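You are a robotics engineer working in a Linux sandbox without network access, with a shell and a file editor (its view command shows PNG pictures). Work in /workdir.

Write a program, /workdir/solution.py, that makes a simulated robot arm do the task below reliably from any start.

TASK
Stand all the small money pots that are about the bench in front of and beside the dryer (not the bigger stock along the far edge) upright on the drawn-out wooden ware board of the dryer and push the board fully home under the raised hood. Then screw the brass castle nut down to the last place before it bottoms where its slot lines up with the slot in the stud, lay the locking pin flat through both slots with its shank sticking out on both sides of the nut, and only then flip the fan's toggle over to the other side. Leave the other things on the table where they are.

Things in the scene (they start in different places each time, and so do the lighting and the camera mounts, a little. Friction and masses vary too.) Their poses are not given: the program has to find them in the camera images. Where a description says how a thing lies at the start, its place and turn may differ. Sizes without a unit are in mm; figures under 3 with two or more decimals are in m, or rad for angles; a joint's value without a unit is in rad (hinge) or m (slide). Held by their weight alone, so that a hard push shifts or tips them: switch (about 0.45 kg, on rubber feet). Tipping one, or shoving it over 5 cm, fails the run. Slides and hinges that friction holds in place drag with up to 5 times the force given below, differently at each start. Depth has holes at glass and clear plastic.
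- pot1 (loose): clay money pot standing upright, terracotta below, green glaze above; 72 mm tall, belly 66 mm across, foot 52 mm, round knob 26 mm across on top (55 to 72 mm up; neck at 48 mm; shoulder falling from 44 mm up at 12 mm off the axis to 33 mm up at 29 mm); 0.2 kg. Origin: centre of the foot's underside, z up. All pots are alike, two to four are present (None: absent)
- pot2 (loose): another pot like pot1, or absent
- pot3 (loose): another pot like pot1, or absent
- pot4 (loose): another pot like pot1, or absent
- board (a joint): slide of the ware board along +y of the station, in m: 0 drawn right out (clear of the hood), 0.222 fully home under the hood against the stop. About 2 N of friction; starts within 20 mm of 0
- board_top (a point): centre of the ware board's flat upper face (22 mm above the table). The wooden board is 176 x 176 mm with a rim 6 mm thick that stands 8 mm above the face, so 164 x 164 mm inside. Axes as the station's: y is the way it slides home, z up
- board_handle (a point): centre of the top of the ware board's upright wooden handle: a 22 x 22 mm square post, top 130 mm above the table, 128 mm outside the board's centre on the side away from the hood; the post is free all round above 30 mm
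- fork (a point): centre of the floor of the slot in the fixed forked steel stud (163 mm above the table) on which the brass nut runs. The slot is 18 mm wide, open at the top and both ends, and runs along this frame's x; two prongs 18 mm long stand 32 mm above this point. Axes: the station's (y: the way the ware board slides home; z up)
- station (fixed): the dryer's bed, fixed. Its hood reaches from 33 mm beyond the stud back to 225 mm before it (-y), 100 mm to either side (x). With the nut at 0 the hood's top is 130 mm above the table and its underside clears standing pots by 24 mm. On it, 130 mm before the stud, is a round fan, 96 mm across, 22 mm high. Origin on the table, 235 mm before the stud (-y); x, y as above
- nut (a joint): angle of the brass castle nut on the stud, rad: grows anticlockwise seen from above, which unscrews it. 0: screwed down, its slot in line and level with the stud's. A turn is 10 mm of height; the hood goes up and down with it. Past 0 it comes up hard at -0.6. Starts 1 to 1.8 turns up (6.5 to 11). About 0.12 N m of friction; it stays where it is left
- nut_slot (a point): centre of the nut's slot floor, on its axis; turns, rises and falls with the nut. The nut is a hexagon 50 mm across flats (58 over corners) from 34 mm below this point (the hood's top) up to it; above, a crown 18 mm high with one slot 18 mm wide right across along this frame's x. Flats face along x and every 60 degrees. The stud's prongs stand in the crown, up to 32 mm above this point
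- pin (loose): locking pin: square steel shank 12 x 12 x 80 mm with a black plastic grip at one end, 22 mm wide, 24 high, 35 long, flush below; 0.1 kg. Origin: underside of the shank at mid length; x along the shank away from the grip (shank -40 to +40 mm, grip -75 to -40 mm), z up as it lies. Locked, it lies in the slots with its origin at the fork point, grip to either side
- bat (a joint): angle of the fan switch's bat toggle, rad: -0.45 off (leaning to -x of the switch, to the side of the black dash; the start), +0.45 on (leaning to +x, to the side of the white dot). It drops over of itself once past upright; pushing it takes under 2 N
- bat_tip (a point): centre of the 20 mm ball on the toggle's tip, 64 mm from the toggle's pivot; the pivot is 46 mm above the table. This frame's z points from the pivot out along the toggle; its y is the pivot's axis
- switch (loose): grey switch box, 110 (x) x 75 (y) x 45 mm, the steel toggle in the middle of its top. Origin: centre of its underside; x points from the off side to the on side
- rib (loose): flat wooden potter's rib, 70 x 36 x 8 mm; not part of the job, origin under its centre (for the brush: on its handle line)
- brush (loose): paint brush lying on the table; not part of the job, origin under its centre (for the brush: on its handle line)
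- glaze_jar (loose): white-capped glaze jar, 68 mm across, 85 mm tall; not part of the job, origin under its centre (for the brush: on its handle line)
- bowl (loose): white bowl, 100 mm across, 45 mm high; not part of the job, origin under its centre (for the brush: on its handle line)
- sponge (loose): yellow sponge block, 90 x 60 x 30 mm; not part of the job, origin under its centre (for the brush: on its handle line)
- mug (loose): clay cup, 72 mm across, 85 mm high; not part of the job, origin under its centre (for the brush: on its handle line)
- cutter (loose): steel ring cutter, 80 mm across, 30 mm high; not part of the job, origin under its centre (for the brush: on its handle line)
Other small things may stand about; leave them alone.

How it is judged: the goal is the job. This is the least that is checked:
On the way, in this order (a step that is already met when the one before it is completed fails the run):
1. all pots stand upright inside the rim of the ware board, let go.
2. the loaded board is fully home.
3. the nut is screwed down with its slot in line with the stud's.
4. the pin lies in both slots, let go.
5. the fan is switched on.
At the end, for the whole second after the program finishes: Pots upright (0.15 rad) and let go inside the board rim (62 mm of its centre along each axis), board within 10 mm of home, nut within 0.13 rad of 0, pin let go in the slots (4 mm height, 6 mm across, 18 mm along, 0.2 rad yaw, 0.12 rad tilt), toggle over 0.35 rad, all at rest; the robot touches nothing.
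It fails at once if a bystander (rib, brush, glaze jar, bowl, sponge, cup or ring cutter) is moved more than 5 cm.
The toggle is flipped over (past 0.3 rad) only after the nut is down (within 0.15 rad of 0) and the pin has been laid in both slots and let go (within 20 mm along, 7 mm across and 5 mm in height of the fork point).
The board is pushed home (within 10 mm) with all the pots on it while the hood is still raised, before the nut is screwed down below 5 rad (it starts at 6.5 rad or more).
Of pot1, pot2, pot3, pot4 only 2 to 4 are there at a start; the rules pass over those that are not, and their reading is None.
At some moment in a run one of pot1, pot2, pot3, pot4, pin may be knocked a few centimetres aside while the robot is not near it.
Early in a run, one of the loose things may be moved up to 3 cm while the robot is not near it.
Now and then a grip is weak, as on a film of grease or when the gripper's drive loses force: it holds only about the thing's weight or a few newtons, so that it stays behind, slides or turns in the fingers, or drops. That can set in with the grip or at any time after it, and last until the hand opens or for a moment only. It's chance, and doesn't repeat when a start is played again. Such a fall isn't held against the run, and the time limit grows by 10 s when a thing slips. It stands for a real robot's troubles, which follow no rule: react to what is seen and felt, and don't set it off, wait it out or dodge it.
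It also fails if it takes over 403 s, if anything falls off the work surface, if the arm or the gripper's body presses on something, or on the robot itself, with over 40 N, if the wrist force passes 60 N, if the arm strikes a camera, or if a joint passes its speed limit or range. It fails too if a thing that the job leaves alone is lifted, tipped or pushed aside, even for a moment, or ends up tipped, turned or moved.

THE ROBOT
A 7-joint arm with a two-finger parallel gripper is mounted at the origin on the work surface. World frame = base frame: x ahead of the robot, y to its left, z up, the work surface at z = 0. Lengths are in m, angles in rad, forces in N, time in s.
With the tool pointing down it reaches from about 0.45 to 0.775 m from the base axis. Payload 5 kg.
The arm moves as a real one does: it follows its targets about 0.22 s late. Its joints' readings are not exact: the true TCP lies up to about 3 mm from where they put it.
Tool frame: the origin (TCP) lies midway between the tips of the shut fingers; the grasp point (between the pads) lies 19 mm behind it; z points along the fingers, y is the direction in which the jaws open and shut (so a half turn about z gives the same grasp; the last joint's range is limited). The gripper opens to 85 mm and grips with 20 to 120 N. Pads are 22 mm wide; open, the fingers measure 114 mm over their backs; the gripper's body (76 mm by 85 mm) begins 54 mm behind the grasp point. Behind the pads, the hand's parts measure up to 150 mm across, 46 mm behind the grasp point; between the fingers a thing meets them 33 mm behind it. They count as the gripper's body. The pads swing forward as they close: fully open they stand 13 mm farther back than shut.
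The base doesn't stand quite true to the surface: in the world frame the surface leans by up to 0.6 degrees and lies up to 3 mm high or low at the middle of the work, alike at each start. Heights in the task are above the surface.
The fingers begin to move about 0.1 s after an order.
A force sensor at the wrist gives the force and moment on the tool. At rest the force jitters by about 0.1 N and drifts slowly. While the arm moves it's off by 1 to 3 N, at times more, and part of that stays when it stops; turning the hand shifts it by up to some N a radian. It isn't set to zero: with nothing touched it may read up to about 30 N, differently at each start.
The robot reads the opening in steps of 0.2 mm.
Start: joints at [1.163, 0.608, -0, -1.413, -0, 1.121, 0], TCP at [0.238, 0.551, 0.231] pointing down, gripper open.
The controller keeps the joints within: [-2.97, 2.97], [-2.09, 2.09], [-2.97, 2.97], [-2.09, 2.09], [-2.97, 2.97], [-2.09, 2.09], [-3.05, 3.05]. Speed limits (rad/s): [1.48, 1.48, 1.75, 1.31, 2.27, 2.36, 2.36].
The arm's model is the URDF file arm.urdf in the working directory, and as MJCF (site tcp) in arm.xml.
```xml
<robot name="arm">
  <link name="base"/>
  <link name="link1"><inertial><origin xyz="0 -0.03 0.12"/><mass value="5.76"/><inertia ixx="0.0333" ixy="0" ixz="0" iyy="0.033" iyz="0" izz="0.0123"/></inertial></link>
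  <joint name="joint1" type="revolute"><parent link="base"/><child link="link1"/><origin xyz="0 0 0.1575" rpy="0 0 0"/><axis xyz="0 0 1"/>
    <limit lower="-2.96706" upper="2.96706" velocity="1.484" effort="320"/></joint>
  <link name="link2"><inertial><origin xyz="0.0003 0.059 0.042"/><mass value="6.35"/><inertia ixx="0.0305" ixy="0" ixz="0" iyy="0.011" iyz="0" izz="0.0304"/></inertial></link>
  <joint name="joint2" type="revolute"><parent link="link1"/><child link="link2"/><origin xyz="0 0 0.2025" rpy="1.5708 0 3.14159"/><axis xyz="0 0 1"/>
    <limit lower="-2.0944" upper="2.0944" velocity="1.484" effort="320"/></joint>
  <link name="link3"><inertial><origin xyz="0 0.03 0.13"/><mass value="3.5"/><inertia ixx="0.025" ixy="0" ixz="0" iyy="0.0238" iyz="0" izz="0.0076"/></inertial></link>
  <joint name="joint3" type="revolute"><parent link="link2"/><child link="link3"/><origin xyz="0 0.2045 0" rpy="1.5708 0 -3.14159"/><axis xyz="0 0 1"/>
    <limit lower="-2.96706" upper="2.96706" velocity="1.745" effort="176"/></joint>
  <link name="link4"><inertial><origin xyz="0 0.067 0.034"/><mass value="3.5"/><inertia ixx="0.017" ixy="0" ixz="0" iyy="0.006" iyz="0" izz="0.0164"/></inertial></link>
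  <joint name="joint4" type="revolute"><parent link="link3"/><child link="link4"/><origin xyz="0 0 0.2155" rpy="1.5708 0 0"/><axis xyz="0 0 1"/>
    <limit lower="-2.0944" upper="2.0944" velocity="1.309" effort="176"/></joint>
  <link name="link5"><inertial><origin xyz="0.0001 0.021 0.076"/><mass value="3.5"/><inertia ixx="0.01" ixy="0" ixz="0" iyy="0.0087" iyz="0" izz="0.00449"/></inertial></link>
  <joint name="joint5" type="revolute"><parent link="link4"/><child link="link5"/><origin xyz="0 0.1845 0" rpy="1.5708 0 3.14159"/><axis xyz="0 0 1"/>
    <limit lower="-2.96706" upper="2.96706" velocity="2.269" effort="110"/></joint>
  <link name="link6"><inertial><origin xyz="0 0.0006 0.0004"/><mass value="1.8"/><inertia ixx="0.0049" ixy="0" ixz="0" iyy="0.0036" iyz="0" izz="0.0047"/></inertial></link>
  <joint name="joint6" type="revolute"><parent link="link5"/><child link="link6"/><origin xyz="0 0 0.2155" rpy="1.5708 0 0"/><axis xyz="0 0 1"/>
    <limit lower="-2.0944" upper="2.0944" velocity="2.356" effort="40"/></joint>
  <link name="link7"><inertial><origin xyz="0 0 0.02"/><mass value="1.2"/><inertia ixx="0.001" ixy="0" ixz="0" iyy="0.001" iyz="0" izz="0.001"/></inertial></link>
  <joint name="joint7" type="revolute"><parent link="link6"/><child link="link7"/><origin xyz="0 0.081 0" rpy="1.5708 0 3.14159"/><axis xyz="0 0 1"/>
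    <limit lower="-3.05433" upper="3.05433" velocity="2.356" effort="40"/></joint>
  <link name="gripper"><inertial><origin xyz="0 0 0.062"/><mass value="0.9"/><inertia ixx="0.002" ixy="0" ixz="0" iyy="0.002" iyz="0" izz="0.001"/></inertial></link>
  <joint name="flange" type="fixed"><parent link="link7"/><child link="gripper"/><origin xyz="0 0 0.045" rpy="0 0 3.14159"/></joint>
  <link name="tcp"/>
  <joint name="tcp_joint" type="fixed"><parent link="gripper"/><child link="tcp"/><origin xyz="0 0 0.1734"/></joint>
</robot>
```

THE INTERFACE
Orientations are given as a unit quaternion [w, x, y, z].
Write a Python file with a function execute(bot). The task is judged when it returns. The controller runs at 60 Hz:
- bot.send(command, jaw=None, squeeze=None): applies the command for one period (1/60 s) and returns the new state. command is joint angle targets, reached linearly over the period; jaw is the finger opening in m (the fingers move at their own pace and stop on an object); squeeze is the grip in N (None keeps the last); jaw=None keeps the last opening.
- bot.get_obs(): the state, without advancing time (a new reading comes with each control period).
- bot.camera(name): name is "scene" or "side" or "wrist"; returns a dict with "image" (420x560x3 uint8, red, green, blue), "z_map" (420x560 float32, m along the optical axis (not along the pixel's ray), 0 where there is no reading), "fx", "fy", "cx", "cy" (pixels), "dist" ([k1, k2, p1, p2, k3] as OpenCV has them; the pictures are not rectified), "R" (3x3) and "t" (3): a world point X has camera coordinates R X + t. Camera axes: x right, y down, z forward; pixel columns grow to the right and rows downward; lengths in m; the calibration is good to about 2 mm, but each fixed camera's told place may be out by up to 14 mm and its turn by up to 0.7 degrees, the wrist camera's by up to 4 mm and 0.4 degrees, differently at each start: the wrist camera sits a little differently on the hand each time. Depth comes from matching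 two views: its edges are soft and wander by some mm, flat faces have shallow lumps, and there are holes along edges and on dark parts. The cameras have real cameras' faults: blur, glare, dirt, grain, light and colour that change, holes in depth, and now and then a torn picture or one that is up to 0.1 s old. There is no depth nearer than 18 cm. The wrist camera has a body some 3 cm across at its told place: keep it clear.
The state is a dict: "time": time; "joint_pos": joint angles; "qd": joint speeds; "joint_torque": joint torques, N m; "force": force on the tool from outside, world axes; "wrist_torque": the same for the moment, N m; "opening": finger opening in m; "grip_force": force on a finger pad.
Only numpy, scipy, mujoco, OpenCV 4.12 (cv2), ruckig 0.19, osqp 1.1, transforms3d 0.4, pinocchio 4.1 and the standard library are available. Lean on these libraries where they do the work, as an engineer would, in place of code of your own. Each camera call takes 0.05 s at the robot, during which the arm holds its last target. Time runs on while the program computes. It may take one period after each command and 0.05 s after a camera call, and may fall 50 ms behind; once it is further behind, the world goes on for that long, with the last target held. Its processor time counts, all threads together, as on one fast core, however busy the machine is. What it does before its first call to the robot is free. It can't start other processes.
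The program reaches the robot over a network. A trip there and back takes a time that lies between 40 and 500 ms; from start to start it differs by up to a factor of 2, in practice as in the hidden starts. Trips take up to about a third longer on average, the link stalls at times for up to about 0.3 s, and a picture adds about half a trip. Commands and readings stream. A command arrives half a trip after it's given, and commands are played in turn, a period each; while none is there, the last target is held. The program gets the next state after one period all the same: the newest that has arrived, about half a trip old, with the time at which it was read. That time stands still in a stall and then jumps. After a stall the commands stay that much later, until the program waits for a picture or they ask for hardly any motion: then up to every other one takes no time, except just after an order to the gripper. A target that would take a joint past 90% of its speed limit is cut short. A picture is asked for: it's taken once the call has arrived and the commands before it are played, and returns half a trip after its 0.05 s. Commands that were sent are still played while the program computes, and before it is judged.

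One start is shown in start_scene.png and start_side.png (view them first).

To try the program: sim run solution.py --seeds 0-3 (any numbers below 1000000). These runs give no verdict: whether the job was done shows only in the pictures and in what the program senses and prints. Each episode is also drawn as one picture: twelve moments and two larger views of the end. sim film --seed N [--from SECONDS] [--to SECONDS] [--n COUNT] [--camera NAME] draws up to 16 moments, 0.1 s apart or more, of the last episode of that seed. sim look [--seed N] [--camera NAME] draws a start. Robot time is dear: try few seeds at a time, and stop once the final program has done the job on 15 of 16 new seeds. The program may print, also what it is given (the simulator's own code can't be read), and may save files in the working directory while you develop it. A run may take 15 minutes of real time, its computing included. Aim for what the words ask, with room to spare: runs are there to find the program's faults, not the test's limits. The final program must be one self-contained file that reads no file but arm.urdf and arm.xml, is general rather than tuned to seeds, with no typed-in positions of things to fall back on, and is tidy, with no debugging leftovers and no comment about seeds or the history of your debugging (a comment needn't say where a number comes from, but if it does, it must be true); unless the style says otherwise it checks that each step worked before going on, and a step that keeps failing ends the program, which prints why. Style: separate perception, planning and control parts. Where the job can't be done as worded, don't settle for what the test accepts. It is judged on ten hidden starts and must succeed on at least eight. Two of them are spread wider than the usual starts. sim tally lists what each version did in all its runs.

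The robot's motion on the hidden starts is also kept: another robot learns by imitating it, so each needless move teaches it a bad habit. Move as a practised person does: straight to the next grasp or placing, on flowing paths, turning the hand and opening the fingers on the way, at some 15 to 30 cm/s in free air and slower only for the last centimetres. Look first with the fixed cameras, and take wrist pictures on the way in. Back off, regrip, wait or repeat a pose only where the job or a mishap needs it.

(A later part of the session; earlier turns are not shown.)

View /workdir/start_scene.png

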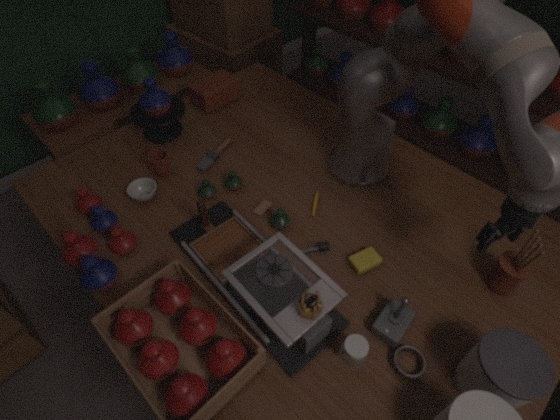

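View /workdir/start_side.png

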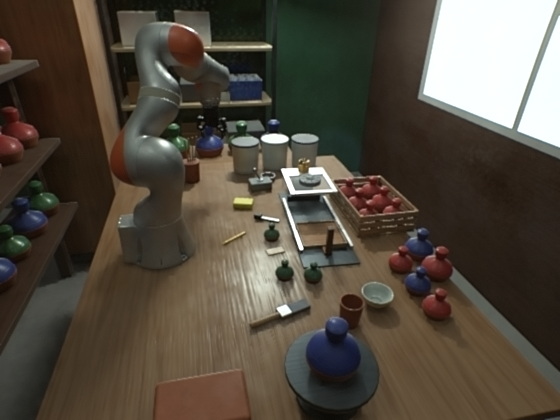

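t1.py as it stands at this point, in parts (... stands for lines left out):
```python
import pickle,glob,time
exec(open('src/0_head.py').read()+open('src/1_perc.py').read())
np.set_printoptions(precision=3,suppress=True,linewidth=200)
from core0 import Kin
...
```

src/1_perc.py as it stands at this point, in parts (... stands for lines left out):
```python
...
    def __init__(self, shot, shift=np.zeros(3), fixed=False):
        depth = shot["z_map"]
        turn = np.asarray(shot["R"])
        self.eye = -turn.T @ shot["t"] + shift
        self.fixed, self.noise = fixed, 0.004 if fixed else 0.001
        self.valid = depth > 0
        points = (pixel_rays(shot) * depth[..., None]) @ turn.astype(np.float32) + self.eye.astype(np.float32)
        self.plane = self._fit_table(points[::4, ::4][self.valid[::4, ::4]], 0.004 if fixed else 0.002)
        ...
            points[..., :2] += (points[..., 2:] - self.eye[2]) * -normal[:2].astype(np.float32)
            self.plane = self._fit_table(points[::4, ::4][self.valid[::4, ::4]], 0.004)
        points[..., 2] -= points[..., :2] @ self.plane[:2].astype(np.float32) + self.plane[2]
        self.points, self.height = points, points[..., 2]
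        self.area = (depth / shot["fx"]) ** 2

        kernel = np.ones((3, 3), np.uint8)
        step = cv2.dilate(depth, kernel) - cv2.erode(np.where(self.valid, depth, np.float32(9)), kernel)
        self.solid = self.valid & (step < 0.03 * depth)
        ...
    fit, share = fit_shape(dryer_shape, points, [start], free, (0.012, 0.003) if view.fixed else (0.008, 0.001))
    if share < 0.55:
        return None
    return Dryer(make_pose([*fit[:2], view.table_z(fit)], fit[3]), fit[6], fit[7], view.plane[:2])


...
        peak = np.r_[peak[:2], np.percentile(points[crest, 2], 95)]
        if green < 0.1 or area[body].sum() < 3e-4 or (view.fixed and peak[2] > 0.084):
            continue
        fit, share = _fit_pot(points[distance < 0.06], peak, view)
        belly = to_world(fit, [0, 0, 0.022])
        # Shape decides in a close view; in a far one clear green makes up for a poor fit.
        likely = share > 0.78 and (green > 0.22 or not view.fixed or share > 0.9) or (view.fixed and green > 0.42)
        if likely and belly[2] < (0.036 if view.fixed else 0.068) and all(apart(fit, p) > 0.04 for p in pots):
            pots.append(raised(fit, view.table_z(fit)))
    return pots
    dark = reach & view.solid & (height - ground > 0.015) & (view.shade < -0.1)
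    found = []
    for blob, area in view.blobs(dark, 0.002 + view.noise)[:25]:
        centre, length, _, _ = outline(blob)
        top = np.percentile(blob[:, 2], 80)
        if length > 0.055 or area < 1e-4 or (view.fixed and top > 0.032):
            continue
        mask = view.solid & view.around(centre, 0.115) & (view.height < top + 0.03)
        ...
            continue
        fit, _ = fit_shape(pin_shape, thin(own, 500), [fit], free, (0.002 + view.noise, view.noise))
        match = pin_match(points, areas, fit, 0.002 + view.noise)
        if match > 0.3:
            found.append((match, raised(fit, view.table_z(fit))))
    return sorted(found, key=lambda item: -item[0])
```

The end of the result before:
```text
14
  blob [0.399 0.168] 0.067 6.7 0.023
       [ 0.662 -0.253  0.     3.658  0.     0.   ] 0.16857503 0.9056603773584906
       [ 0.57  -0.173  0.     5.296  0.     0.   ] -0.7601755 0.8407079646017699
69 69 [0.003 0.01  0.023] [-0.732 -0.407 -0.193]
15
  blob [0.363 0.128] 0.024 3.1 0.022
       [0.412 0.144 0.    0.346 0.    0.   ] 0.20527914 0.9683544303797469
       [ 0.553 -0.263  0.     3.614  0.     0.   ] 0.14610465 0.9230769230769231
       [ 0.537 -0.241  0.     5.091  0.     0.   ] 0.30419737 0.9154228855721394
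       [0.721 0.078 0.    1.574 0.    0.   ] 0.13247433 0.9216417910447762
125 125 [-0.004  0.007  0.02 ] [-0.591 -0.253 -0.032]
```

```bash
cd /workdir; python3 - <<'E'
s=open('src/1_perc.py').read()
s=s.replace("""        centre, length, _, _ = outline(blob)
        top = np.percentile(blob[:, 2], 80)
        if length > 0.055 or""","""        top = np.percentile(blob[:, 2], 85)
        crest = blob[blob[:, 2] > top - 0.005]
        centre = np.median(crest[:, :2], axis=0) if view.fixed else outline(crest)[0]
        if np.percentile(apart(crest, centre), 75) > 0.025 or""")
s=s.replace("if match > 0.3:","if match > (0.1 if view.fixed else 0.3):")
s=s.replace("""        fit, share = _fit_pot(points[distance < 0.06], peak, view)
""","""        fit, share = _fit_pot(points[distance < 0.06], peak, view)
        beside = (np.abs(apart(points, fit) - 0.05) < 0.008) & (points[:, 2] > 0.036)
        if view.fixed and area[beside].sum() > 0.35 * area[body].sum() and green < 0.42:
            continue
""")
s=s.replace("""    return Dryer(make_pose([*fit[:2], view.table_z(fit)], fit[3]), fit[6], fit[7], view.plane[:2])""","""    return Dryer(make_pose([*fit[:2], view.table_z(fit)], fit[3]), fit[6], fit[7], view.plane[:2])""")
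s=s.replace("""        self.points, self.height = points, points[..., 2]
""","""        self.points, self.height = points, points[..., 2]
        if fixed:
            self.plane = np.zeros(3)    # the table is nearer to z = 0 than a fixed camera can tell
""")
s=s.replace("""        self.eye = -turn.T @ shot["t"] + shift
""","""        self.eye = -turn.T @ shot["t"] + shift
        self.shot = dict(shot, t=-turn @ self.eye)
""")
s+='''def pin_in_slot(view, expected):
    """The pose of the pin where it was laid, or None if it is not about there."""
    local = to_local(raised(expected, -view.table_z(expected)), view.points[view.solid & view.around(expected, 0.1)])
    x, y, z = local.T
    own = (np.abs(y) < np.where(x < -0.03, 0.02, 0.007)) & (z > 0.007) & (z < 0.05)
    if np.sum(own & (x < -0.035)) < 150:
        return None
    fit, share = fit_shape(pin_shape, thin(local[own], 700), [np.zeros(6)], [0, 1, 2, 3, 4])
    return np.r_[to_world(expected, fit[:3]), expected[3:] + fit[3:]] if share > 0.7 else None


def pin_held_level(view, pin):
    """Whether the held pin is where it should be: too near for depth, it hides what lies behind."""
    line = to_world(pin, np.linspace([-0.02, 0, 0.012], [0.036, 0, 0.012], 40))
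    cols, rows = np.round(project(view.shot, line)).astype(int).T
    inside = rows >= 0
    return np.mean(view.valid[rows[inside], cols[inside]]) < 0.2


'''
open('src/1_perc.py','w').write(s)
E
cat > src/2_plan.py <<'E'
# =============================================================================
# Planning
# =============================================================================

SHOULDER = np.array([0.0, 0.0, 0.36])
WRIST_TO_TCP = 0.2994
LEAST_REACH = 0.429     # shoulder to wrist, with the elbow a little short of its limit
JOINT_RANGE = np.array([2.95, 2.08, 2.95, 2.08, 2.95, 2.08, 3.04])
WRIST_TURN = 2.98
CLEARANCE = 0.008


class Kinematics:
    """The arm with its third joint held at zero, which keeps the elbow up."""

    MOVING = [0, 1, 3, 4, 5, 6]
    DOWN = np.diag([1.0, -1.0, -1.0])

    def __init__(self):
        here = os.path.dirname(os.path.abspath(globals().get("__file__", "solution.py")))
        path = "arm.xml" if os.path.exists("arm.xml") else os.path.join(here, "arm.xml")
        self.model = mujoco.MjModel.from_xml_path(path)
        self.data = mujoco.MjData(self.model)

    def forward(self, joints):
        self.data.qpos[:] = joints
        mujoco.mj_kinematics(self.model, self.data)
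        return self.data.site_xpos[0].copy(), self.data.site_xmat[0].reshape(3, 3).copy()

    def follow(self, poses, joints):
        """Joint angles along closely spaced poses, starting from `joints`."""
        joints, jacobian, result = np.array(joints, float), np.zeros((6, 7)), []
        for position, tool in zip(poses[:, :3], rotation(poses) @ self.DOWN):
            for _ in range(20):
                at, turn = self.forward(joints)
                error = np.r_[position - at, cv2.Rodrigues(tool @ turn.T)[0].ravel()]
                if np.abs(error).max() < 1e-5:
                    break
                mujoco.mj_comPos(self.model, self.data)
                mujoco.mj_jacSite(self.model, self.data, jacobian[:3], jacobian[3:], 0)
                joints[self.MOVING] += np.clip(np.linalg.solve(jacobian[:, self.MOVING], error), -0.3, 0.3)
            if np.abs(error).max() > 1e-3 or np.any(np.abs(joints) > JOINT_RANGE):
                raise StepFailed(f"the hand cannot reach {np.round(position, 3)}")
            result.append(joints.copy())
        return np.array(result)


def wrist_centre(poses):
    return poses[..., :3] + WRIST_TO_TCP * rotation(poses)[..., 2] - SHOULDER


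def wrist_turn(pose):
    """About the angle of the last joint."""
    wrist = wrist_centre(pose)
    return np.arctan2(wrist[1], wrist[0]) - pose[3]


def reachable(pose):
    return LEAST_REACH <= np.linalg.norm(wrist_centre(pose)) < 0.805 and abs(wrist_turn(pose)) < WRIST_TURN


def leaned(pose, most=0.55):
    """The pose with the least pitch that brings it within reach, or None."""
    for size in np.arange(0, most, 0.02):
        for sign in (1, -1):
            trial = pose + [0, 0, 0, 0, sign * size, 0]
            if reachable(trial):
                return trial
    return None


def nearest_yaw(place, yaw):
    """The whole-turn equivalent of a yaw that lies within the last joint's range at this place."""
    outward = np.arctan2(place[1], place[0])
    return outward + np.clip(wrap(yaw - outward), -WRIST_TURN + 0.05, WRIST_TURN - 0.05)


def path_steps(poses):
    """Length of each step of a path, with a radian of turn counting as 8 cm."""
    return np.linalg.norm(np.diff(poses, axis=0) * [1, 1, 1, 0.08, 0.08, 0.08], axis=1)


def smooth_path(waypoints, spacing=0.004):
    """Evenly spaced poses along the waypoints, with the corners rounded and the elbow kept in range."""
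    waypoints = np.array(waypoints, float)
    waypoints = waypoints[np.r_[True, path_steps(waypoints) > 1e-4]]
    if len(waypoints) < 2:
        return waypoints
    lengths = path_steps(waypoints)
    pieces, u = [waypoints[:1]], np.linspace(0, 1, 25)[:, None]
    for k in range(1, len(waypoints) - 1):
        before = min((0.7 if k == 1 else 0.5) * lengths[k - 1], 0.09) / lengths[k - 1]
        after = min((0.7 if k == len(lengths) - 1 else 0.5) * lengths[k], 0.09) / lengths[k]
        corner = waypoints[k]
        pieces.append(corner + (1 - u) ** 2 * before * (waypoints[k - 1] - corner)
                      + u ** 2 * after * (waypoints[k + 1] - corner))
    line = np.vstack(pieces + [waypoints[-1:]])
    along = np.r_[0, np.cumsum(path_steps(line))]
    at = np.linspace(0, along[-1], max(5, int(along[-1] / spacing)))
    poses = np.column_stack([np.interp(at, along, column) for column in line.T])
    wrist = wrist_centre(poses)
    radius = np.hypot(wrist[:, 0], wrist[:, 1])
    short = np.sqrt(np.maximum((LEAST_REACH - 0.003) ** 2 - wrist[:, 2] ** 2, 0)) - radius
    if short.max() > 0:
        # Swing outwards, without a kink, where the straight way would fold the elbow too far.
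        bulge = ndimage.gaussian_filter1d(ndimage.maximum_filter1d(np.maximum(short, 0), 7), 2)
        bulge *= np.minimum(np.minimum(at, at[-1] - at) / 0.015, 1)
        poses[:, :2] += (np.maximum(bulge, short) / radius)[:, None] * wrist[:, :2]
    return poses


def ring(radius, height, count, centre=(0.0, 0.0)):
    angles = np.arange(count) * 2 * np.pi / count
    return np.c_[centre[0] + radius * np.cos(angles), centre[1] + radius * np.sin(angles), np.full(count, height)]


def hand_points(opening):
    """Points on the hand's underside, in the frame of its pose."""
    half = opening / 2
    finger = [(PAD_HALF, half, 0.0), (PAD_HALF, half + 0.008, 0.0), (0.013, half + 0.016, 0.025),
              (0.014, half + 0.033, 0.046), (0.014, max(half + 0.033, 0.070), 0.084), (0.02, 0.012, 0.052)]
    fingers = [(sx * x, sy * y, z) for x, y, z in finger for sx in (-1, 0, 1) for sy in (-1, 1)]
    return np.vstack([fingers, ring(0.043, 0.073, 16), ring(0.025, 0.073, 8), ring(0.055, 0.170, 12),
                      ring(0.022, 0.123, 8, (0.067, 0.009)), ring(0.085, 0.235, 12)])


POT_POINTS = np.vstack([ring(0.026, 0.0, 14), ring(0.012, 0.0, 5), ring(POT_RADIUS, 0.014, 18)])
PIN_POINTS = np.array([(x, y, 0.0) for x in np.linspace(-0.075, 0.04, 12) for y in (-0.008, 0.008)])


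class Bench:
    """What is known of the things on the bench, and a height map of them to plan over."""

    CELL = 0.005
    CORNER = np.array([-0.3, -0.9])
    SIZE = (260, 360)

    def __init__(self, dryer):
        self.dryer = dryer
        self.pots = []
        self.clutter = np.zeros(self.SIZE, np.float32)
        index = np.dstack(np.mgrid[:self.SIZE[0], :self.SIZE[1]])
        self.centres = np.dstack([(index + 0.5) * self.CELL + self.CORNER, np.zeros(self.SIZE)])

    def cells(self, points):
        index = ((points[..., :2] - self.CORNER) / self.CELL).astype(int)
        return np.clip(index[..., 0], 0, self.SIZE[0] - 1), np.clip(index[..., 1], 0, self.SIZE[1] - 1)

    def add_view(self, view):
        """Enter everything but the dryer and the pots, which are mapped from their shapes."""
        slack = 0.012 if view.fixed else 0.0
        points = view.points[view.band(-0.02, 0.215) & ~view.around((0, 0), 0.2)][::1 if view.fixed else 2]
        heights = np.where(points[:, 2] > 0.005 + slack / 2, points[:, 2], 0)
        heights[self.dryer.covers(points, 0.006 + slack)] = 0
        for pot in self.pots:
            heights[apart(points, to_world(pot, [0, 0, 0.03])) < 0.037 + slack + 0.01 * (pot_tilt(pot) > 1)] = 0
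        seen = np.full(self.SIZE, -1, np.float32)
        np.maximum.at(seen, self.cells(points), heights)
        if view.fixed:
            self.clutter = np.maximum(self.clutter, cv2.dilate(seen, np.ones((5, 5), np.uint8)))
        else:
            self.clutter = np.where(seen >= 0, seen, self.clutter)

    def clear_away(self, points):
        """Forget the clutter at the points of a thing that has been picked up."""
        gone = np.zeros(self.SIZE, np.uint8)
        gone[self.cells(points)] = 1
        self.clutter[cv2.dilate(gone, np.ones((5, 5), np.uint8)) > 0] = 0

    def terrain(self):
        """World z of the top of everything, grown sideways by one cell."""
        dryer, height = self.dryer, self.clutter.copy()
        x, y, _ = np.moveaxis(to_local(dryer.pose, self.centres), 2, 0)
        side, off_board, hood = np.abs(x), np.abs(y - dryer.board), HOOD_TOP + dryer.lift
        for inside, top in [((side < 0.108) & (y > -0.535) & (y < 0.065), 0.008),
                            ((side < 0.108) & (y > -0.46) & (y < 0), BOARD_FACE),
                            ((side < 0.108) & (y > -0.46) & (y < 0) & ((side > 0.082) | (off_board > 0.082)), 0.032),
                            ((side < 0.013) & (np.abs(y - dryer.board + HANDLE_OFFSET) < 0.013), HANDLE_TOP),
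                            ((side < 0.102) & (y > -0.227) & (y < 0.048), hood),
                            (np.hypot(x, y + 0.130) < 0.05, hood + 0.022),
                            (np.hypot(x, y) < 0.03, max(hood + 0.052, FORK_FLOOR + 0.032))]:
            height[inside] = np.maximum(height[inside], top)
        height += dryer.pose[2] + (self.centres - dryer.pose[:3])[..., :2] @ dryer.slope
        for pot in self.pots:
            for along, radius, top in [(0.022, POT_RADIUS, 0.012), (0.022, 0.024, 0.022), (KNOB_HEIGHT, 0.014, 0.009)]:
                centre = to_world(pot, [0, 0, along])
                inside = apart(self.centres, centre) < radius
                height[inside] = np.maximum(height[inside], centre[2] + (top if pot_tilt(pot) < 0.5 else radius))
        return cv2.dilate(height, np.ones((3, 3), np.uint8))

    def gaps(self, terrain, poses, body):
        """For each pose, how far the body's lowest point stays above what is beneath it."""
        points = body @ np.swapaxes(rotation(poses), -1, -2) + poses[..., None, :3]
        return (points[..., 2] - terrain[self.cells(points)]).min(axis=-1)

    def lifted_clear(self, pose, body):
        """The pose, raised if need be until the body is clear."""
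        return raised(pose, max(0.0, CLEARANCE + 0.004 - self.gaps(self.terrain(), pose, body)))

    def route(self, start, goal, body, rise=0.0, drop=0.0, detours=False):
        """The cheapest clear path that leaves upwards by `rise` and comes down at least by `drop`."""
        terrain = self.terrain()
        line = (goal - start)[:2]
        across = np.r_[-line[1], line[0], 0, 0, 0, 0] / max(np.linalg.norm(line), 1e-6)
        vias = [None]
        if detours:
            vias += [start + share * (goal - start) + offset * across
                     for share in (0.4, 0.7) for offset in (-0.11, -0.055, 0.055, 0.11)]
        lowest = min(start[2] + rise, goal[2] + drop)
        options = []
        for level, via in itertools.product(np.arange(lowest, 0.42, 0.015), vias):
            up, down = raised(start, max(rise, level - start[2])), raised(goal, max(drop, level - goal[2]))
            middle = [] if via is None else [raised(via, (up[2] + down[2]) / 2 - via[2])]
            waypoints = np.array([start, up, *middle, down, goal])
            options.append((path_steps(waypoints).sum() + 2 * level, waypoints))
        for _, waypoints in sorted(options, key=lambda option: option[0]):
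            poses = smooth_path(waypoints, 0.008)
            free = (apart(poses, start) > 0.003) & (apart(poses, goal) > 0.003)
            if not free.any() or self.gaps(terrain, poses[free], body).min() > CLEARANCE:
                return smooth_path(waypoints)
        raise StepFailed(f"no clear path to {np.round(goal[:3], 3)}")


def carried(hand, thing, points):
    """A held thing's points in the frame of the hand's pose."""
    return to_local(hand, to_world(thing, points))


# --- Pots

POT_JAW = 0.048
KNOB_REACH = 0.014      # how far the fingertips pass the middle of the knob
BOARD_SLOTS = [(0.040, 0.040), (0.040, -0.040), (-0.040, 0.040), (-0.040, -0.040)]


def is_loaded(pot, dryer):
    x, y, z = to_local(dryer.pose, pot[:3])
    return max(abs(x), abs(y - dryer.board)) < 0.056 and abs(z - BOARD_FACE) < 0.006 and pot_tilt(pot) < 0.1


def knob_pose(knob, yaw, pitch=0.0):
    """The hand's pose that holds a knob between the pads."""
    pose = make_pose(knob, yaw, pitch)
    return np.r_[to_world(pose, [0, 0, -KNOB_REACH]), pose[3:]]


def room_for_hand(bench, terrain, pose, opening):
    """The gap under the hand at a pose where the fingers are meant to be at a thing."""
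    return bench.gaps(terrain, pose, hand_points(opening))


def plan_knob_grasp(bench, pot, yaw_now, settled=False):
    """The grasp on a standing pot's knob that needs little turn and lean and leaves the hand room."""
    others = [p for p in bench.pots if p is not pot]
    terrain = Bench.terrain(replace_pots(bench, others))
    knob = to_world(pot, [0, 0, KNOB_HEIGHT])
    options = []
    for turn in np.arange(-12, 13) * np.pi / 12:
        pose = leaned(knob_pose(knob, yaw_now + turn))
        if pose is not None:
            pose = knob_pose(knob, pose[3], pose[4] + 0.02 * np.sign(pose[4]))
            cramped = max(0.0, 0.015 - room_for_hand(bench, terrain, pose, POT_JAW + 0.01))
            if reachable(pose):
                options.append((abs(turn) * (3 if settled else 1) + 6 * abs(pose[4]) + 300 * cramped, pose))
    if not options:
        raise StepFailed("a pot is out of reach")
    return min(options, key=lambda option: option[0])[1]


def replace_pots(bench, pots):
    copy = Bench.__new__(Bench)
    copy.__dict__ = dict(bench.__dict__, pots=pots)
    return copy


def choose_slot(bench, still_to_come):
    """A free place on the board: the farthest from the robot of those that will be needed."""
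    dryer = bench.dryer
    near = [p for p in bench.pots if apart(p, dryer.point(0, dryer.board, 0)) < 0.13]
    slots = [dryer.point(x, dryer.board + y, BOARD_FACE) for x, y in BOARD_SLOTS]
    room = [min([apart(slot, to_world(p, [0, 0, 0.025])) for p in near], default=1.0) for slot in slots]
    free = [slot for slot, gap in zip(slots, room) if gap > 2 * POT_RADIUS + 0.004]
    if not free:
        return None
    return sorted(free, key=lambda slot: np.hypot(*slot[:2]))[:still_to_come + 1][-1]


def plan_set_down(bench, grasp, pot, slot):
    """The hand's pose that stands the held pot on a place, turned so that the hand has room."""
    terrain, foot = bench.terrain(), to_local(grasp, pot[:3])
    options = []
    for turn in np.arange(-12, 13) * np.pi / 12:
        pose = grasp + [0, 0, 0, turn, 0, 0]
        pose[:3] += slot - to_world(pose, foot)
        if reachable(pose):
            cramped = max(0.0, 0.02 - room_for_hand(bench, terrain, pose, POT_JAW + 0.016))
            options.append((abs(turn) + 300 * cramped, pose))
    if not options:
        raise StepFailed("the board is out of reach")
    return min(options, key=lambda option: option[0])[1]


# --- Nut and pin

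def plan_strokes(dryer, angle, yaw_now):
    """(yaw at the grip, turn) of each stroke that takes the nut from `angle` to 0.

    The jaws sit on a pair of flats, and the last joint's range sets how long a stroke can be.
    """
    outward, sense = np.arctan2(dryer.pose[1], dryer.pose[0]), -np.sign(angle)
    flats = dryer.yaw + angle + np.pi / 6 + SIXTH * np.arange(-24, 24)
    options = []
    for first, count, sixths in itertools.product(flats[np.abs(flats - outward) < WRIST_TURN], (1, 2, 3, 4), range(1, 6)):
        strokes, yaw, left = [], first, abs(angle)
        for k in range(count):
            turn = min(left, WRIST_TURN - sense * (yaw - outward))
            strokes.append((yaw, sense * turn))
            left -= turn
            yaw += sense * (turn - (k < count - 1) * sixths * SIXTH)
        if left < 1e-6 and all(abs(y - outward) <= WRIST_TURN for y, _ in strokes):
            idle = abs(first - yaw_now) + (count - 1) * sixths * SIXTH + abs(yaw - dryer.yaw)
            options.append((idle + 4 * count, strokes))
    return min(options, key=lambda option: option[0])[1]


def plan_pin_grasp(pin):
    """The grasp on the pin's grip, with the shank under the wrist camera."""
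    grip = to_world(pin, PIN_GRIP)
    pose = leaned(make_pose(grip - [0, 0, 0.008], nearest_yaw(grip, pin[3])))
    if pose is None:
        raise StepFailed("the pin is out of reach")
    pose[4] += 0.02 * np.sign(pose[4])
    depth = 0.008 - PAD_HALF * abs(np.sin(pose[4]))
    return np.r_[grip - depth * rotation(pose)[:, 2] / np.cos(pose[4]), pose[3:]]


E
cat > src/3_ctrl.py <<'E'
# =============================================================================
# Control
# =============================================================================

PERIOD = 1 / 60
JOINT_SPEED = np.array([0.9, 0.9, 0.9, 0.8, 1.4, 1.4, 1.6])
CRUISE = 0.27
GENTLE = 0.035
LEAD = 0.09             # targets run this far ahead in time, against the arm's lag


class Arm:
    """Streams smooth joint targets, works the gripper and takes the pictures."""

    def __init__(self, bot, kinematics):
        self.bot, self.kinematics = bot, kinematics
        self.state = bot.get_obs()
        self.joints = np.array(self.state["joint_pos"], float)
        tcp, tool = kinematics.forward(self.joints)
        self.pose = make_pose(tcp, np.arctan2(tool[1, 0], tool[0, 0]))
        self.jaw = JAW_OPEN
        self.mount = None

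    def _send(self, target, jaw=None, squeeze=None):
        self.state = self.bot.send(target, jaw, squeeze)

    def hold(self, seconds):
        for _ in range(round(seconds / PERIOD)):
            self._send(self.joints)

    def settle(self):
        """Wait until the readings, which arrive late, show the arm at rest."""
        for _ in range(150):
            self._send(self.joints)
            if np.abs(self.state["joint_pos"] - self.joints).max() < 0.01 and np.abs(self.state["qd"]).max() < 0.012:
                return

    def force(self):
        """The wrist force, averaged over a few readings."""
        readings = []
        for _ in range(4):
            self._send(self.joints)
            readings.append(self.state["force"])
        return np.mean(readings, axis=0)

    @staticmethod
    def _timetable(poses, joints, speed, leave, arrive):
        """The time at which each pose is passed, at the speed that suits its part of the path."""
        steps = np.diff(poses[:, :3], axis=0)
        length = np.linalg.norm(steps, axis=1) + 1e-9
        done = np.cumsum(length) - length / 2
        bend = np.linalg.norm(np.gradient(steps / length[:, None], axis=0), axis=1) / length
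        limit = np.minimum(leave + 4 * done, arrive + 3.5 * (length.sum() - done))
        limit = np.minimum(np.minimum(limit, speed), np.maximum(np.sqrt(0.9 / (bend + 1e-6)), 0.06))
        times = np.maximum(length / limit, (np.abs(np.diff(joints, axis=0)) / JOINT_SPEED).max(axis=1))
        times = ndimage.gaussian_filter1d(ndimage.maximum_filter1d(times, 3), 1.5, mode="nearest")
        return np.r_[0, np.cumsum(times)]

    def follow(self, poses, speed=CRUISE, leave=CRUISE, arrive=CRUISE, jaw=None, jaw_after=0.0, stop=None):
        """Run along a path; the fingers go to `jaw` once the hand is `jaw_after` from the start.

        `stop(state)` is asked every period.  If it says so the arm brakes and False is returned.
        """
        if len(poses) < 2:
            return True
        joints = self.kinematics.follow(poses, self.joints)
        times = self._timetable(poses, joints, speed, leave, arrive)
        curve = CubicSpline(times, np.c_[joints, poses])
        clock, now, ahead = ruckig.Ruckig(1, PERIOD), ruckig.InputParameter(1), ruckig.OutputParameter(1)
        now.current_position, now.target_position = [0.0], [times[-1]]
        now.max_velocity, now.max_acceleration, now.max_jerk = [1.0], [3.5], [25.0]
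        stopped, working = False, True
        while working:
            working = clock.update(now, ahead) == ruckig.Result.Working
            ahead.pass_to_input(now)
            at = min(ahead.new_position[0], times[-1])
            self.joints, self.pose = np.split(curve(at), [7])
            target = self.joints + LEAD * ahead.new_velocity[0] * curve(at, 1)[:7]
            if jaw is not None and (np.linalg.norm(self.pose[:3] - poses[0, :3]) >= jaw_after or not working):
                self._send(np.clip(target, -JOINT_RANGE, JOINT_RANGE), jaw)
                self.jaw, jaw = jaw, None
            else:
                self._send(np.clip(target, -JOINT_RANGE, JOINT_RANGE))
            if stop is not None and not stopped and stop(self.state):
                stopped = True
                now.control_interface = ruckig.ControlInterface.Velocity
                now.max_acceleration, now.max_jerk = [8.0], [100.0]
        return not stopped

    def move(self, *waypoints, **how):
        return self.follow(smooth_path([self.pose, *waypoints]), **how)

    def start_closing(self, squeeze):
        self.hold(0.1)
        self._send(self.joints, 0.0, squeeze)

    def grip_width(self):
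        """Wait for the closing fingers to stop; returns their opening."""
        widest, since, last = self.jaw - 0.003, None, None
        self.jaw = 0.0
        for _ in range(180):
            self._send(self.joints)
            opening, time = self.state["opening"], self.state["time"]
            if last is None or abs(opening - last) > 0.0005:
                since, last = time, opening
            elif opening < widest and time - since > 0.1:
                break
        return self.state["opening"]

    def release(self, jaw):
        """Open the fingers; the arm may move on as soon as this returns."""
        self.hold(0.12)
        self._send(self.joints, jaw)
        self.jaw = jaw
        self.hold(0.22)

    def fixed_view(self, name):
        return View(self.bot.camera(name), fixed=True)

    def wrist_view(self, wait=0.25):
        self.hold(wait)
        shot = self.bot.camera("wrist")
        tcp, tool = self.kinematics.forward(self.joints)
        if self.mount is None and self.jaw == JAW_OPEN:
            self.mount = wrist_mount_error(shot, tcp, tool)
        return View(shot, np.zeros(3) if self.mount is None else tool @ self.mount)


E
cat > src/4_job.py <<'E'
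# =============================================================================
# The job
# =============================================================================

POT_SQUEEZE = 25
NUT_SQUEEZE = 40
PIN_SQUEEZE = 60
NUT_JAW = 0.074
PIN_JAW = 0.044


class Job:
    def __init__(self, bot, kinematics):
        self.arm = Arm(bot, kinematics)
        self.bench = None
        self.pin_guesses = []
        self.switch = None
        self.fork = None

    def run(self):
        self.survey()
        self.load_pots()
        self.push_board()
        self.screw_nut()
        self.lock_nut()
        self.switch_on()

    @property
    def dryer(self):
        return self.bench.dryer

    def say(self, text):
        print(f"{self.arm.state['time']:6.1f} s  {text}")

    def travel(self, goal, jaw=None, rise=0.0):
        """Take the empty hand to a pose in free air, setting the fingers on the way."""
        body = np.vstack([hand_points(max(self.arm.jaw, 0.0)), hand_points(self.arm.jaw if jaw is None else jaw)])
        goal = self.bench.lifted_clear(goal, body)
        path = self.bench.route(self.arm.pose, goal, body, rise=rise)
        self.arm.follow(path, leave=0.08 if rise else CRUISE, jaw=jaw, jaw_after=rise)

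    def look(self, find, tries=3):
        """Take wrist pictures until `find` makes something of one; returns its result or None."""
        for attempt in range(tries):
            result = find(self.arm.wrist_view(0.25 if attempt == 0 else 0.05))
            if result is not None:
                return result
        return None

    # --- First look

    def survey(self):
        """Find everything roughly with the fixed cameras."""
        for _ in range(4):
            scene, side = self.arm.fixed_view("scene"), self.arm.fixed_view("side")
            if self.arm.mount is None:
                self.arm.wrist_view(0.0)
            dryer = find_dryer(scene) or find_dryer(side)
            if dryer is None:
                continue
            self.bench = Bench(dryer)
            self.spot_pin_and_switch(scene)
            self.spot_pots([scene, side])
            if len(self.bench.pots) >= 2:
                self.bench.add_view(scene)
                self.say(f"found the dryer and {len(self.bench.pots)} pots")
                return
        raise StepFailed("the fixed cameras do not show the dryer and at least two pots")

    def spot_pin_and_switch(self, view):
        pins = [pin for _, pin in find_pins(view) if not self.dryer.covers(pin[:3])]
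        self.pin_guesses = pins or self.pin_guesses
        found = find_switch(view)
        self.switch = self.switch if found is None else found[0]

    def spot_pots(self, views):
        """Add the pots that the fixed cameras show about the bench."""
        for view in views:
            for pot in find_pots(view):
                known = self.bench.pots + ([] if self.switch is None else [self.switch])
                if not self.dryer.covers(pot[:3], 0.01) and all(apart(pot, other) > 0.06 for other in known):
                    self.bench.pots.append(make_pose([*pot[:2], 0.0]))

    # --- Pots

    def update_pots(self, view):
        """Bring the pots and the map up to date from a wrist view; returns the pots it shows."""
        seen, kept = find_pots(view), []
        for pot in self.bench.pots:
            belly = to_world(pot, [0, 0, 0.025])
            here = view.valid & view.around(belly, 0.03)
            gone = view.area[here].sum() > 0.002 and np.mean(view.height[here] > 0.04) < 0.02
            if not gone and all(apart(belly, to_world(other, [0, 0, 0.025])) > 0.05 for other in seen):
                kept.append(pot)
        self.bench.pots = kept + seen
        self.bench.add_view(view)
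        return seen

    def look_at_board(self, jaw, rise=0.0):
        """Measure the dryer and the pots on its board from above."""
        dryer = self.dryer
        self.travel(make_pose(dryer.point(-0.035, dryer.board - 0.01, 0.235), dryer.yaw), jaw, rise)

        def measure(view):
            found = fit_dryer(view, dryer)
            if found is not None:
                self.bench.dryer = found
                self.update_pots(view)
            return found

        if self.look(measure) is None:
            raise StepFailed("the wrist camera does not show the ware board")

    def waiting_pots(self):
        return [pot for pot in self.bench.pots if not is_loaded(pot, self.dryer)]

    def load_pots(self):
        self.look_at_board(POT_JAW if self.arm.mount is not None else JAW_OPEN)
        rise = 0.0
        for _ in range(16):
            if not self.waiting_pots():
                self.look_at_board(0.0, rise)
                if not self.waiting_pots() and len(self.bench.pots) < 4:
                    self.spot_pots([self.arm.fixed_view("scene"), self.arm.fixed_view("side")])
                if not self.waiting_pots():
                    self.say(f"{len(self.bench.pots)} pots stand on the board")
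                    return
                rise = 0.0
            centre = self.dryer.point(0, self.dryer.board, 0)
            rise = self.load_pot(min(self.waiting_pots(), key=lambda pot: apart(pot, centre)), rise)
        raise StepFailed("the pots keep failing to end up on the board")

    def load_pot(self, guess, rise):
        """Try to bring one pot to the board; returns how far the hand must rise before it moves on."""
        grasp = plan_knob_grasp(self.bench, guess, self.arm.pose[3])
        self.travel(raised(grasp, 0.085), POT_JAW, rise)

        def nearest(view):
            seen = [pot for pot in self.update_pots(view) if not is_loaded(pot, self.dryer) or apart(pot, guess) < 0.03]
            return min((pot for pot in seen if apart(pot, guess) < 0.1), key=lambda pot: apart(pot, guess), default=None)

        pot = self.look(nearest, 2)
        if pot is None:
            self.say("no pot where one was expected")
            self.bench.pots = [p for p in self.bench.pots if p is not guess]
            return 0.0
        if is_loaded(pot, self.dryer):
            return 0.0
        grasp = plan_knob_grasp(self.bench, pot, self.arm.pose[3], settled=True)
        self.arm.move(raised(grasp, 0.05), grasp, arrive=0.05)
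        self.arm.start_closing(POT_SQUEEZE)
        self.bench.pots = [p for p in self.bench.pots if p is not pot]
        self.bench.clear_away(to_world(pot, POT_POINTS))
        slot = choose_slot(self.bench, len(self.waiting_pots()))
        goal = plan_set_down(self.bench, grasp, pot, slot + [0, 0, 0.001])
        body = np.vstack([hand_points(KNOB_WIDTH), carried(grasp, pot, POT_POINTS)])
        path = self.bench.route(grasp, goal, body, rise=0.045, drop=0.04, detours=True)
        width = self.arm.grip_width()
        held = abs(width - KNOB_WIDTH) < 0.006
        held = held and self.arm.follow(path, leave=0.08, arrive=GENTLE, stop=lambda s: s["opening"] < width - 0.008)
        self.arm.release(POT_JAW)
        self.bench.pots.append(make_pose(slot))
        self.say(f"pot set down {held} {width}")
        return 0.05

    # --- Board

    def push_board(self):
        dryer = self.dryer
        yaw = nearest_yaw(dryer.pose, dryer.yaw + np.pi / 2)

        def behind_handle(board):
            return make_pose(dryer.point(0, board - HANDLE_OFFSET - HANDLE_HALF - PAD_HALF, HANDLE_TOP - 0.024), yaw)

        start = behind_handle(dryer.board - 0.015)
        self.arm.move(raised(start, 0.06), start, behind_handle(dryer.board + 0.03), behind_handle(BOARD_HOME - 0.008), speed=0.15, arrive=0.02)
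        self.arm.settle()
        base = self.arm.force()
        for k in range(30):
            self.arm.move(behind_handle(BOARD_HOME - 0.007 + k * 0.0007))
            self.arm.settle()
            f = self.arm.force() - base
            print(round(-7 + k * .7, 1), f.round(1), (1000 * (self.arm.kinematics.forward(self.arm.state["joint_pos"])[0] - self.arm.pose[:3])).round(2))
            if np.linalg.norm(f) > 22:
                break
        self.bench.dryer = replace(dryer, board=BOARD_HOME)
        self.arm.move(behind_handle(BOARD_HOME - 0.012))

    # --- Nut

    def look_at_nut(self, yaw, jaw, rise):
        """Measure the nut from above; returns its angle."""
        self.travel(make_pose(self.dryer.point(0, 0, 0.26) - 0.015 * heading(yaw), yaw), jaw, rise)

        def measure(view):
            dryer = fit_dryer(view, self.dryer)
            nut = None if dryer is None else find_nut(view, dryer)
            if nut is not None:
                centre, angle = nut
                pose = make_pose([*(centre[:2] + dryer.pose[:2]) / 2, dryer.pose[2]], self.dryer.yaw)
                self.say(f"nut {centre} {dryer} {angle}")
                self.bench.dryer = replace(dryer, pose=pose)
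                self.fork = make_pose([*pose[:2], centre[2] - angle * NUT_LEAD], pose[3])
                return angle + dryer.yaw - pose[3]
            return None

        angle = self.look(measure, 4)
        if angle is None:
            raise StepFailed("the wrist camera does not show the nut")
        return angle

    def turn_nut(self, angle):
        def on_flats(yaw, nut_angle):
            return make_pose(self.fork[:3] + [0, 0, nut_angle * NUT_LEAD - 0.014], yaw)

        for k, (yaw, turn) in enumerate(plan_strokes(self.dryer, angle, self.arm.pose[3])):
            grip = on_flats(yaw, angle)
            if k == 0:
                self.arm.move(raised(grip, 0.06), grip, arrive=0.05)
            else:
                self.arm.move(grip)
            self.arm.start_closing(NUT_SQUEEZE)
            width = self.arm.grip_width()
            self.say(f"stroke {yaw} {turn} {width}")
            angle += turn
            self.arm.move(on_flats(yaw + turn, angle))
            self.arm.release(NUT_JAW)
        self.bench.dryer = replace(self.dryer, lift=max(angle, 0) * NUT_LEAD)

    def screw_nut(self):
        outward = np.arctan2(self.dryer.pose[1], self.dryer.pose[0])
        angle = self.look_at_nut(outward + 2.2, NUT_JAW, 0.04)
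        for _ in range(4):
            self.turn_nut(angle)
            angle = self.look_at_nut(self.dryer.yaw, PIN_JAW, 0.06)
            if abs(angle) < 0.07:
                self.say("the nut is down with its slot in line")
                return
        raise StepFailed("the nut does not come into line")

    # --- Pin

    def lock_nut(self):
        guess = self.pin_guesses[0]
        self.travel(raised(plan_pin_grasp(guess), 0.13), PIN_JAW)

        def best(view):
            self.bench.add_view(view)
            found = find_pins(view)
            return found[0][1] if found else None

        pin = self.look(best)
        grasp = plan_pin_grasp(pin)
        self.arm.move(raised(grasp, 0.06), grasp, arrive=0.04)
        self.arm.start_closing(PIN_SQUEEZE)
        self.bench.clear_away(to_world(pin, PIN_POINTS))
        pin = np.r_[pin[:3], grasp[3], 0, 0]
        offset = to_local(pin, grasp[:3])
        laid = np.r_[to_world(self.fork, offset + [0, 0, 0.001]), self.fork[3], grasp[4], 0]
        body = np.vstack([hand_points(PIN_GRIP_WIDTH), carried(grasp, pin, PIN_POINTS)])
        path = self.bench.route(grasp, raised(laid, 0.075), body, rise=0.06)
        width = self.arm.grip_width()
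        self.arm.follow(path, leave=0.08)
        level = pin_held_level(self.arm.wrist_view(), raised(self.fork, 0.076))
        self.say(f"pin {pin} {width} {level}")
        self.arm.move(laid, arrive=0.02, speed=0.12)
        self.arm.release(PIN_JAW)
        self.arm.move(raised(laid, 0.05), np.r_[self.fork[:3] + [0, 0, 0.1] - 0.06 * heading(laid[3]), laid[3], 0, 0], leave=0.06)
        seen = self.look(lambda view: pin_in_slot(view, self.fork))
        self.say(f"laid {seen is not None and (1000 * to_local(self.fork, seen[:3]), seen[3:] - self.fork[3:])}")

    # --- Switch

    def switch_on(self):
        def behind_ball(switch, angle, gap=0.0):
            place = to_world(switch, bat_tip(angle) * [1, 0, 0] + [-BALL_RADIUS - PAD_HALF - gap, 0, 0.096])
            return leaned(make_pose(place, nearest_yaw(place, switch[3])))

        self.travel(raised(behind_ball(self.switch, -BAT_THROW, 0.012), 0.085), 0.0)
        switch, angle = self.look(find_switch)
        start, end = behind_ball(switch, -BAT_THROW, 0.012), behind_ball(switch, 0.2)
        self.arm.move(raised(start, 0.03), start, end, speed=0.12, arrive=0.04)
        self.arm.move(raised(end, 0.09) - np.r_[0.02 * heading(switch[3]), 0, 0, 0])
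        self.say(f"switch {switch} {angle} {self.look(find_switch)}")


def execute(bot):
    kinematics = Kinematics()
    job = Job(bot, kinematics)
    try:
        job.run()
    except StepFailed as reason:
        print(f"Stopped: {reason}.")
E
cat > src/9_dev.py <<'E'


import pickle, time as _time, traceback
np.set_printoptions(precision=4, suppress=True, linewidth=200)
class _Rec:
    def __init__(s, bot): s.b=bot; s.log=[]; s.pics=[]; s.jaw=None
    def get_obs(s): return s.b.get_obs()
    def send(s,q,jaw=None,squeeze=None):
        o=s.b.send(q,jaw,squeeze); s.log.append((np.array(q),jaw,o)); return o
    def camera(s,n):
        c=s.b.camera(n); s.pics.append((n,c,len(s.log),s.b.get_obs())); return c
_execute=execute
def execute(bot):
    r=_Rec(bot)
    try: _execute(r)
    except Exception: print(traceback.format_exc())
    f='data/r_%d.pkl'%(_time.time_ns()%10**12)
    pickle.dump((r.pics,r.log),open(f,'wb')); print(f)
E
cat > go.sh <<'E'
#!/bin/bash
# usage: go.sh seeds [extra files]
cd /workdir; s=$1; shift
cat src/[0-4]_*.py > solution.py; cat solution.py "$@" src/9_dev.py > dev.py
sim run dev.py --seeds $s > last.log; cat last.log | grep -v 'data/r_\|drawn, picture\|  printed:'
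python3 - <<'P'
import re,os
for blk in re.split(r'(?m)^(?=seed \d+:)',open('last.log').read()):
    m=re.match(r'seed (\d+):',blk);f=re.search(r'data/r_\d+.pkl',blk)
    if m and f: os.rename(f.group(0),'data/run%s.pkl'%m.group(1))
P
E
chmod +x go.sh; OMP_NUM_THREADS=1 python3 t1.py | head -48 | cut -c1-170; time ./go.sh 0
```

```text
000 [ 0.426 -0.107 -0.005] [ 0.412  0.094 -0.004] [0.437 0.429 0.008] 
    [ 0.422 -0.108 -0.001] [ 0.413  0.099 -0.005] [0.401 0.419 0.007] 
    pin (1.0, array([0.453, 0.291, 0.069])) [0.12  0.056]
001 [ 0.539 -0.382 -0.003] [ 0.374 -0.334  0.003] [ 0.421 -0.214  0.   ] [ 0.468  0.046 -0.   ] 
    [ 0.531 -0.381  0.   ] [ 0.369 -0.336 -0.004] [ 0.418 -0.216  0.   ] [ 0.467  0.041 -0.002] [0.571 0.176 0.013] [0.474 0.344 0.008] 
    pin (0.73, array([0.405, 0.237, 5.932])) (0.58, array([ 0.442, -0.406,  0.496])) (0.33, array([ 0.419, -0.626,  2.324])) [0.1   0.041]
002 [ 0.538 -0.435 -0.005] [ 0.375 -0.377  0.   ] [ 0.392 -0.232 -0.003] [ 0.398  0.129 -0.001] 
    [ 0.557 -0.425 -0.001] [ 0.393 -0.366 -0.004] [ 0.409 -0.223 -0.002] [0.414 0.144 0.001] 
    pin (0.83, array([0.407, 0.232, 0.154])) (0.11, array([ 0.604, -0.309,  3.711])) [0.09  0.061]
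003 [ 0.491 -0.451 -0.002] [ 0.4   -0.326  0.003] [ 0.386 -0.218 -0.   ] [0.454 0.028 0.001] 
    [ 0.494 -0.442  0.   ] [ 0.406 -0.313  0.001] [ 0.39  -0.207 -0.   ] [0.464 0.042 0.001] [0.436 0.491 0.007] 
    pin (1.03, array([0.397, 0.191, 5.679])) (0.26, array([ 0.545, -0.196,  4.932])) (0.22, array([ 0.344, -0.691,  0.787])) (0.21, array([ 0.69 , -0.189,  4.219])) [0.08
004 [ 0.544 -0.375  0.001] [ 0.453 -0.228 -0.003] [ 0.461 -0.088 -0.003] 
    [ 0.543 -0.372 -0.002] [ 0.45  -0.228  0.001] [ 0.465 -0.085  0.006] 
    pin (0.97, array([0.346, 0.269, 0.201])) (0.81, array([ 0.351, -0.531,  0.3  ])) [0.085 0.088]
005 [ 0.483 -0.484 -0.002] [ 0.328 -0.383  0.002] [ 0.443  0.006 -0.002] 
    [ 0.462 -0.478  0.003] [ 0.307 -0.377 -0.002] [0.429 0.006 0.001] [0.349 0.345 0.01 ] 
    pin (1.09, array([0.424, 0.144, 5.667])) (0.25, array([ 0.572, -0.336,  5.465])) (0.18, array([ 0.713, -0.351,  4.659])) (0.13, array([ 0.419, -0.645,  0.584])) [0.08
006 [ 0.512 -0.503  0.   ] [ 0.428 -0.386 -0.005] [ 0.438 -0.049  0.002] 
    [ 0.5   -0.486 -0.001] [ 0.414 -0.373 -0.003] [ 0.427 -0.026 -0.005] [0.516 0.492 0.013] 
    pin (0.76, array([0.354, 0.306, 0.314])) (0.22, array([ 0.489, -0.696,  5.477])) [0.078 0.044]
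007 [ 0.458 -0.437  0.001] [ 0.428 -0.234 -0.002] [ 0.406 -0.142  0.   ] [ 0.407  0.079 -0.001] 
    [ 0.465 -0.427 -0.002] [ 0.432 -0.23   0.002] [ 0.41  -0.135 -0.002] [ 0.412  0.086 -0.   ] 
    pin (0.99, array([0.407, 0.177, 5.938])) (0.27, array([0.717, 0.03 , 1.615])) (0.17, array([0.709, 0.206, 5.317])) [0.085 0.098]
008 [ 0.568 -0.404 -0.003] [ 0.3   -0.317 -0.001] [ 0.443 -0.239  0.   ] [ 0.439 -0.072 -0.003] 
    [ 0.57  -0.413 -0.002] [ 0.297 -0.327 -0.002] [ 0.448 -0.244  0.001] [ 0.441 -0.08   0.005] [0.511 0.314 0.011] 
    pin (1.0, array([0.432, 0.2  , 6.035])) [0.097 0.026]
009 [ 0.552 -0.426 -0.   ] [ 0.419 -0.11   0.001] [ 0.402  0.091 -0.001] 
    [ 0.556 -0.414 -0.003] [ 0.414 -0.094 -0.007] [0.4   0.114 0.005] [0.494 0.468 0.004] 
    pin (0.78, array([ 0.439, -0.417,  0.148])) (0.72, array([0.427, 0.178, 0.301])) (0.72, array([0.664, 0.308, 2.028])) (0.46, array([0.678, 0.289, 1.883])) (0.29, arra
010 [ 0.492 -0.464  0.001] [ 0.354 -0.263 -0.006] [ 0.412 -0.126  0.002] [ 0.461  0.054 -0.002] 
    [ 0.5   -0.449  0.003] [ 0.363 -0.255 -0.001] [ 0.419 -0.115 -0.002] [ 0.458  0.068 -0.003] [0.466 0.457 0.011] 
    pin (1.14, array([0.421, 0.144, 5.895])) (0.16, array([ 0.68 , -0.276,  3.995])) [0.099 0.057]
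011 [ 0.535 -0.388 -0.001] [ 0.394 -0.304  0.002] [0.423 0.076 0.   ] 
    [ 0.535 -0.375 -0.001] [ 0.392 -0.29   0.002] [0.42  0.084 0.002] 
    pin (0.97, array([0.438, 0.148, 0.022])) (0.38, array([ 0.693, -0.276,  4.667])) [0.092 0.045]
012 [ 0.504 -0.431 -0.001] [ 0.44  -0.276 -0.002] [ 0.454 -0.138 -0.001] [ 0.423  0.02  -0.004] 
    [ 0.507 -0.418 -0.002] [ 0.433 -0.266 -0.004] [ 0.448 -0.128 -0.005] [ 0.416  0.037 -0.005] [0.498 0.445 0.014] 
    pin (0.78, array([0.432, 0.176, 0.445])) [0.091 0.043]
013 [ 0.49  -0.376  0.   ] [ 0.39  -0.26  -0.001] [ 0.426 -0.167  0.001] [ 0.434  0.027 -0.002] 
    [ 0.51  -0.376 -0.002] [ 0.409 -0.262  0.002] [ 0.441 -0.173  0.   ] [ 0.443  0.022 -0.006] [0.428 0.483 0.005] 
    pin (0.98, array([0.725, 0.226, 1.59 ])) (0.9, array([0.447, 0.106, 5.996])) (0.74, array([ 0.42 , -0.385,  0.552])) [0.089 0.046]
014 [ 0.534 -0.414 -0.004] [ 0.449 -0.11  -0.001] 
    [ 0.522 -0.415 -0.   ] [ 0.44  -0.112  0.   ] [0.486 0.411 0.011] 
    pin (0.8, array([0.441, 0.173, 0.071])) (0.58, array([ 0.35 , -0.434,  3.856])) (0.15, array([ 0.662, -0.251,  3.686])) [0.086 0.055]
015 [ 0.483 -0.461 -0.   ] [ 0.376 -0.244 -0.003] [ 0.398 -0.126  0.   ] [ 0.415  0.033 -0.001] 
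    [ 0.503 -0.448 -0.001] [ 0.392 -0.233 -0.002] [ 0.432  0.047 -0.   ] [0.478 0.359 0.004] 
    pin (0.38, array([ 0.406, -0.428,  0.001])) (0.29, array([ 0.537, -0.241,  5.093])) (0.24, array([0.413, 0.144, 0.337])) (0.13, array([0.721, 0.078, 1.573])) [0.081 0
seed 0: ran (62.62 s, 1.33 s of it while the program computed)
  peaks (forces smoothed over 0.04 s; joint_speed as a share of its limit): {'wrist_N': 44.26, 'joint_speed': 0.68}
       0.0 s  found the dryer and 2 pots
      10.7 s  pot set down True 0.024734
      19.5 s  pot set down True 0.024734
      21.0 s  2 pots stand on the board
    -7.0 [ 0.2 -0.3 -0.3] [ 0.95 -1.68  0.26]
    -6.3 [-0.2  0.1 -0.1] [ 0.92 -1.53  0.26]
    -5.6 [-0.1 -0.2 -0.4] [ 0.92 -1.5   0.26]
    -4.9 [-0.2  0.2 -0.3] [ 0.94 -1.82  0.25]
    -4.2 [ 0.  -0.1 -0.5] [ 0.94 -1.81  0.26]
    -3.5 [ 0.2  0.4 -0.4] [ 0.95 -1.8   0.25]
    -2.8 [ 0.1  0.2 -0.8] [ 0.94 -1.65  0.25]
    -2.1 [-0.3 -1.1 -0.6] [ 0.91 -1.61  0.25]
    -1.4 [ 0.6 -7.9 -1.6] [ 0.96 -2.16  0.27]
    -0.7 [  1.3 -14.1  -2.4] [ 1.02 -2.74  0.28]
    0.0 [  1.5 -16.   -2.8] [ 1.07 -3.3   0.3 ]
    0.7 [  2.7 -23.8  -4.1] [ 1.14 -3.93  0.3 ]
      31.4 s  nut [0.5704 0.1995 0.1816] Dryer(pose=array([0.571 , 0.1998, 0.0036, 0.0913, 0.    , 0.    ]), board=np.float64(-0.13), lift=np.float64(0.01386750880416945), slope=array([-0.0094,  0.    ])) 8.724615896286322
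      33.6 s  stroke 3.0562804644158135 -5.699726142342227 0.049136
      41.0 s  stroke 0.4981469756633796 -3.0204408242029093 0.04897
      46.3 s  nut [0.5713 0.2    0.1678] Dryer(pose=array([0.5723, 0.2007, 0.0035, 0.0898, 0.    , 0.    ]), board=np.float64(-0.13), lift=np.float64(0.00024726159197465466), slope=array([-0.0078,  0.0105])) 0.015103174321292961
      46.3 s  the nut is down with its slot in line
      52.4 s  pin [0.4496 0.3048 0.0044 0.0564 0.     0.    ] 0.02075 True
      55.8 s  laid (array([ 0.3364,  0.0901, -0.6113]), array([ 0.0196, -0.004 ,  0.    ]))
      60.8 s  switch [0.4137 0.4402 0.006  6.2231 0.     0.    ] -0.4432228111544967 (array([0.4141, 0.4399, 0.0061, 3.079 , 0.    , 0.    ]), np.float64(-0.44442421619025396))
1 run

real	0m57.083s
user	0m0.055s
sys	0m0.000s
```

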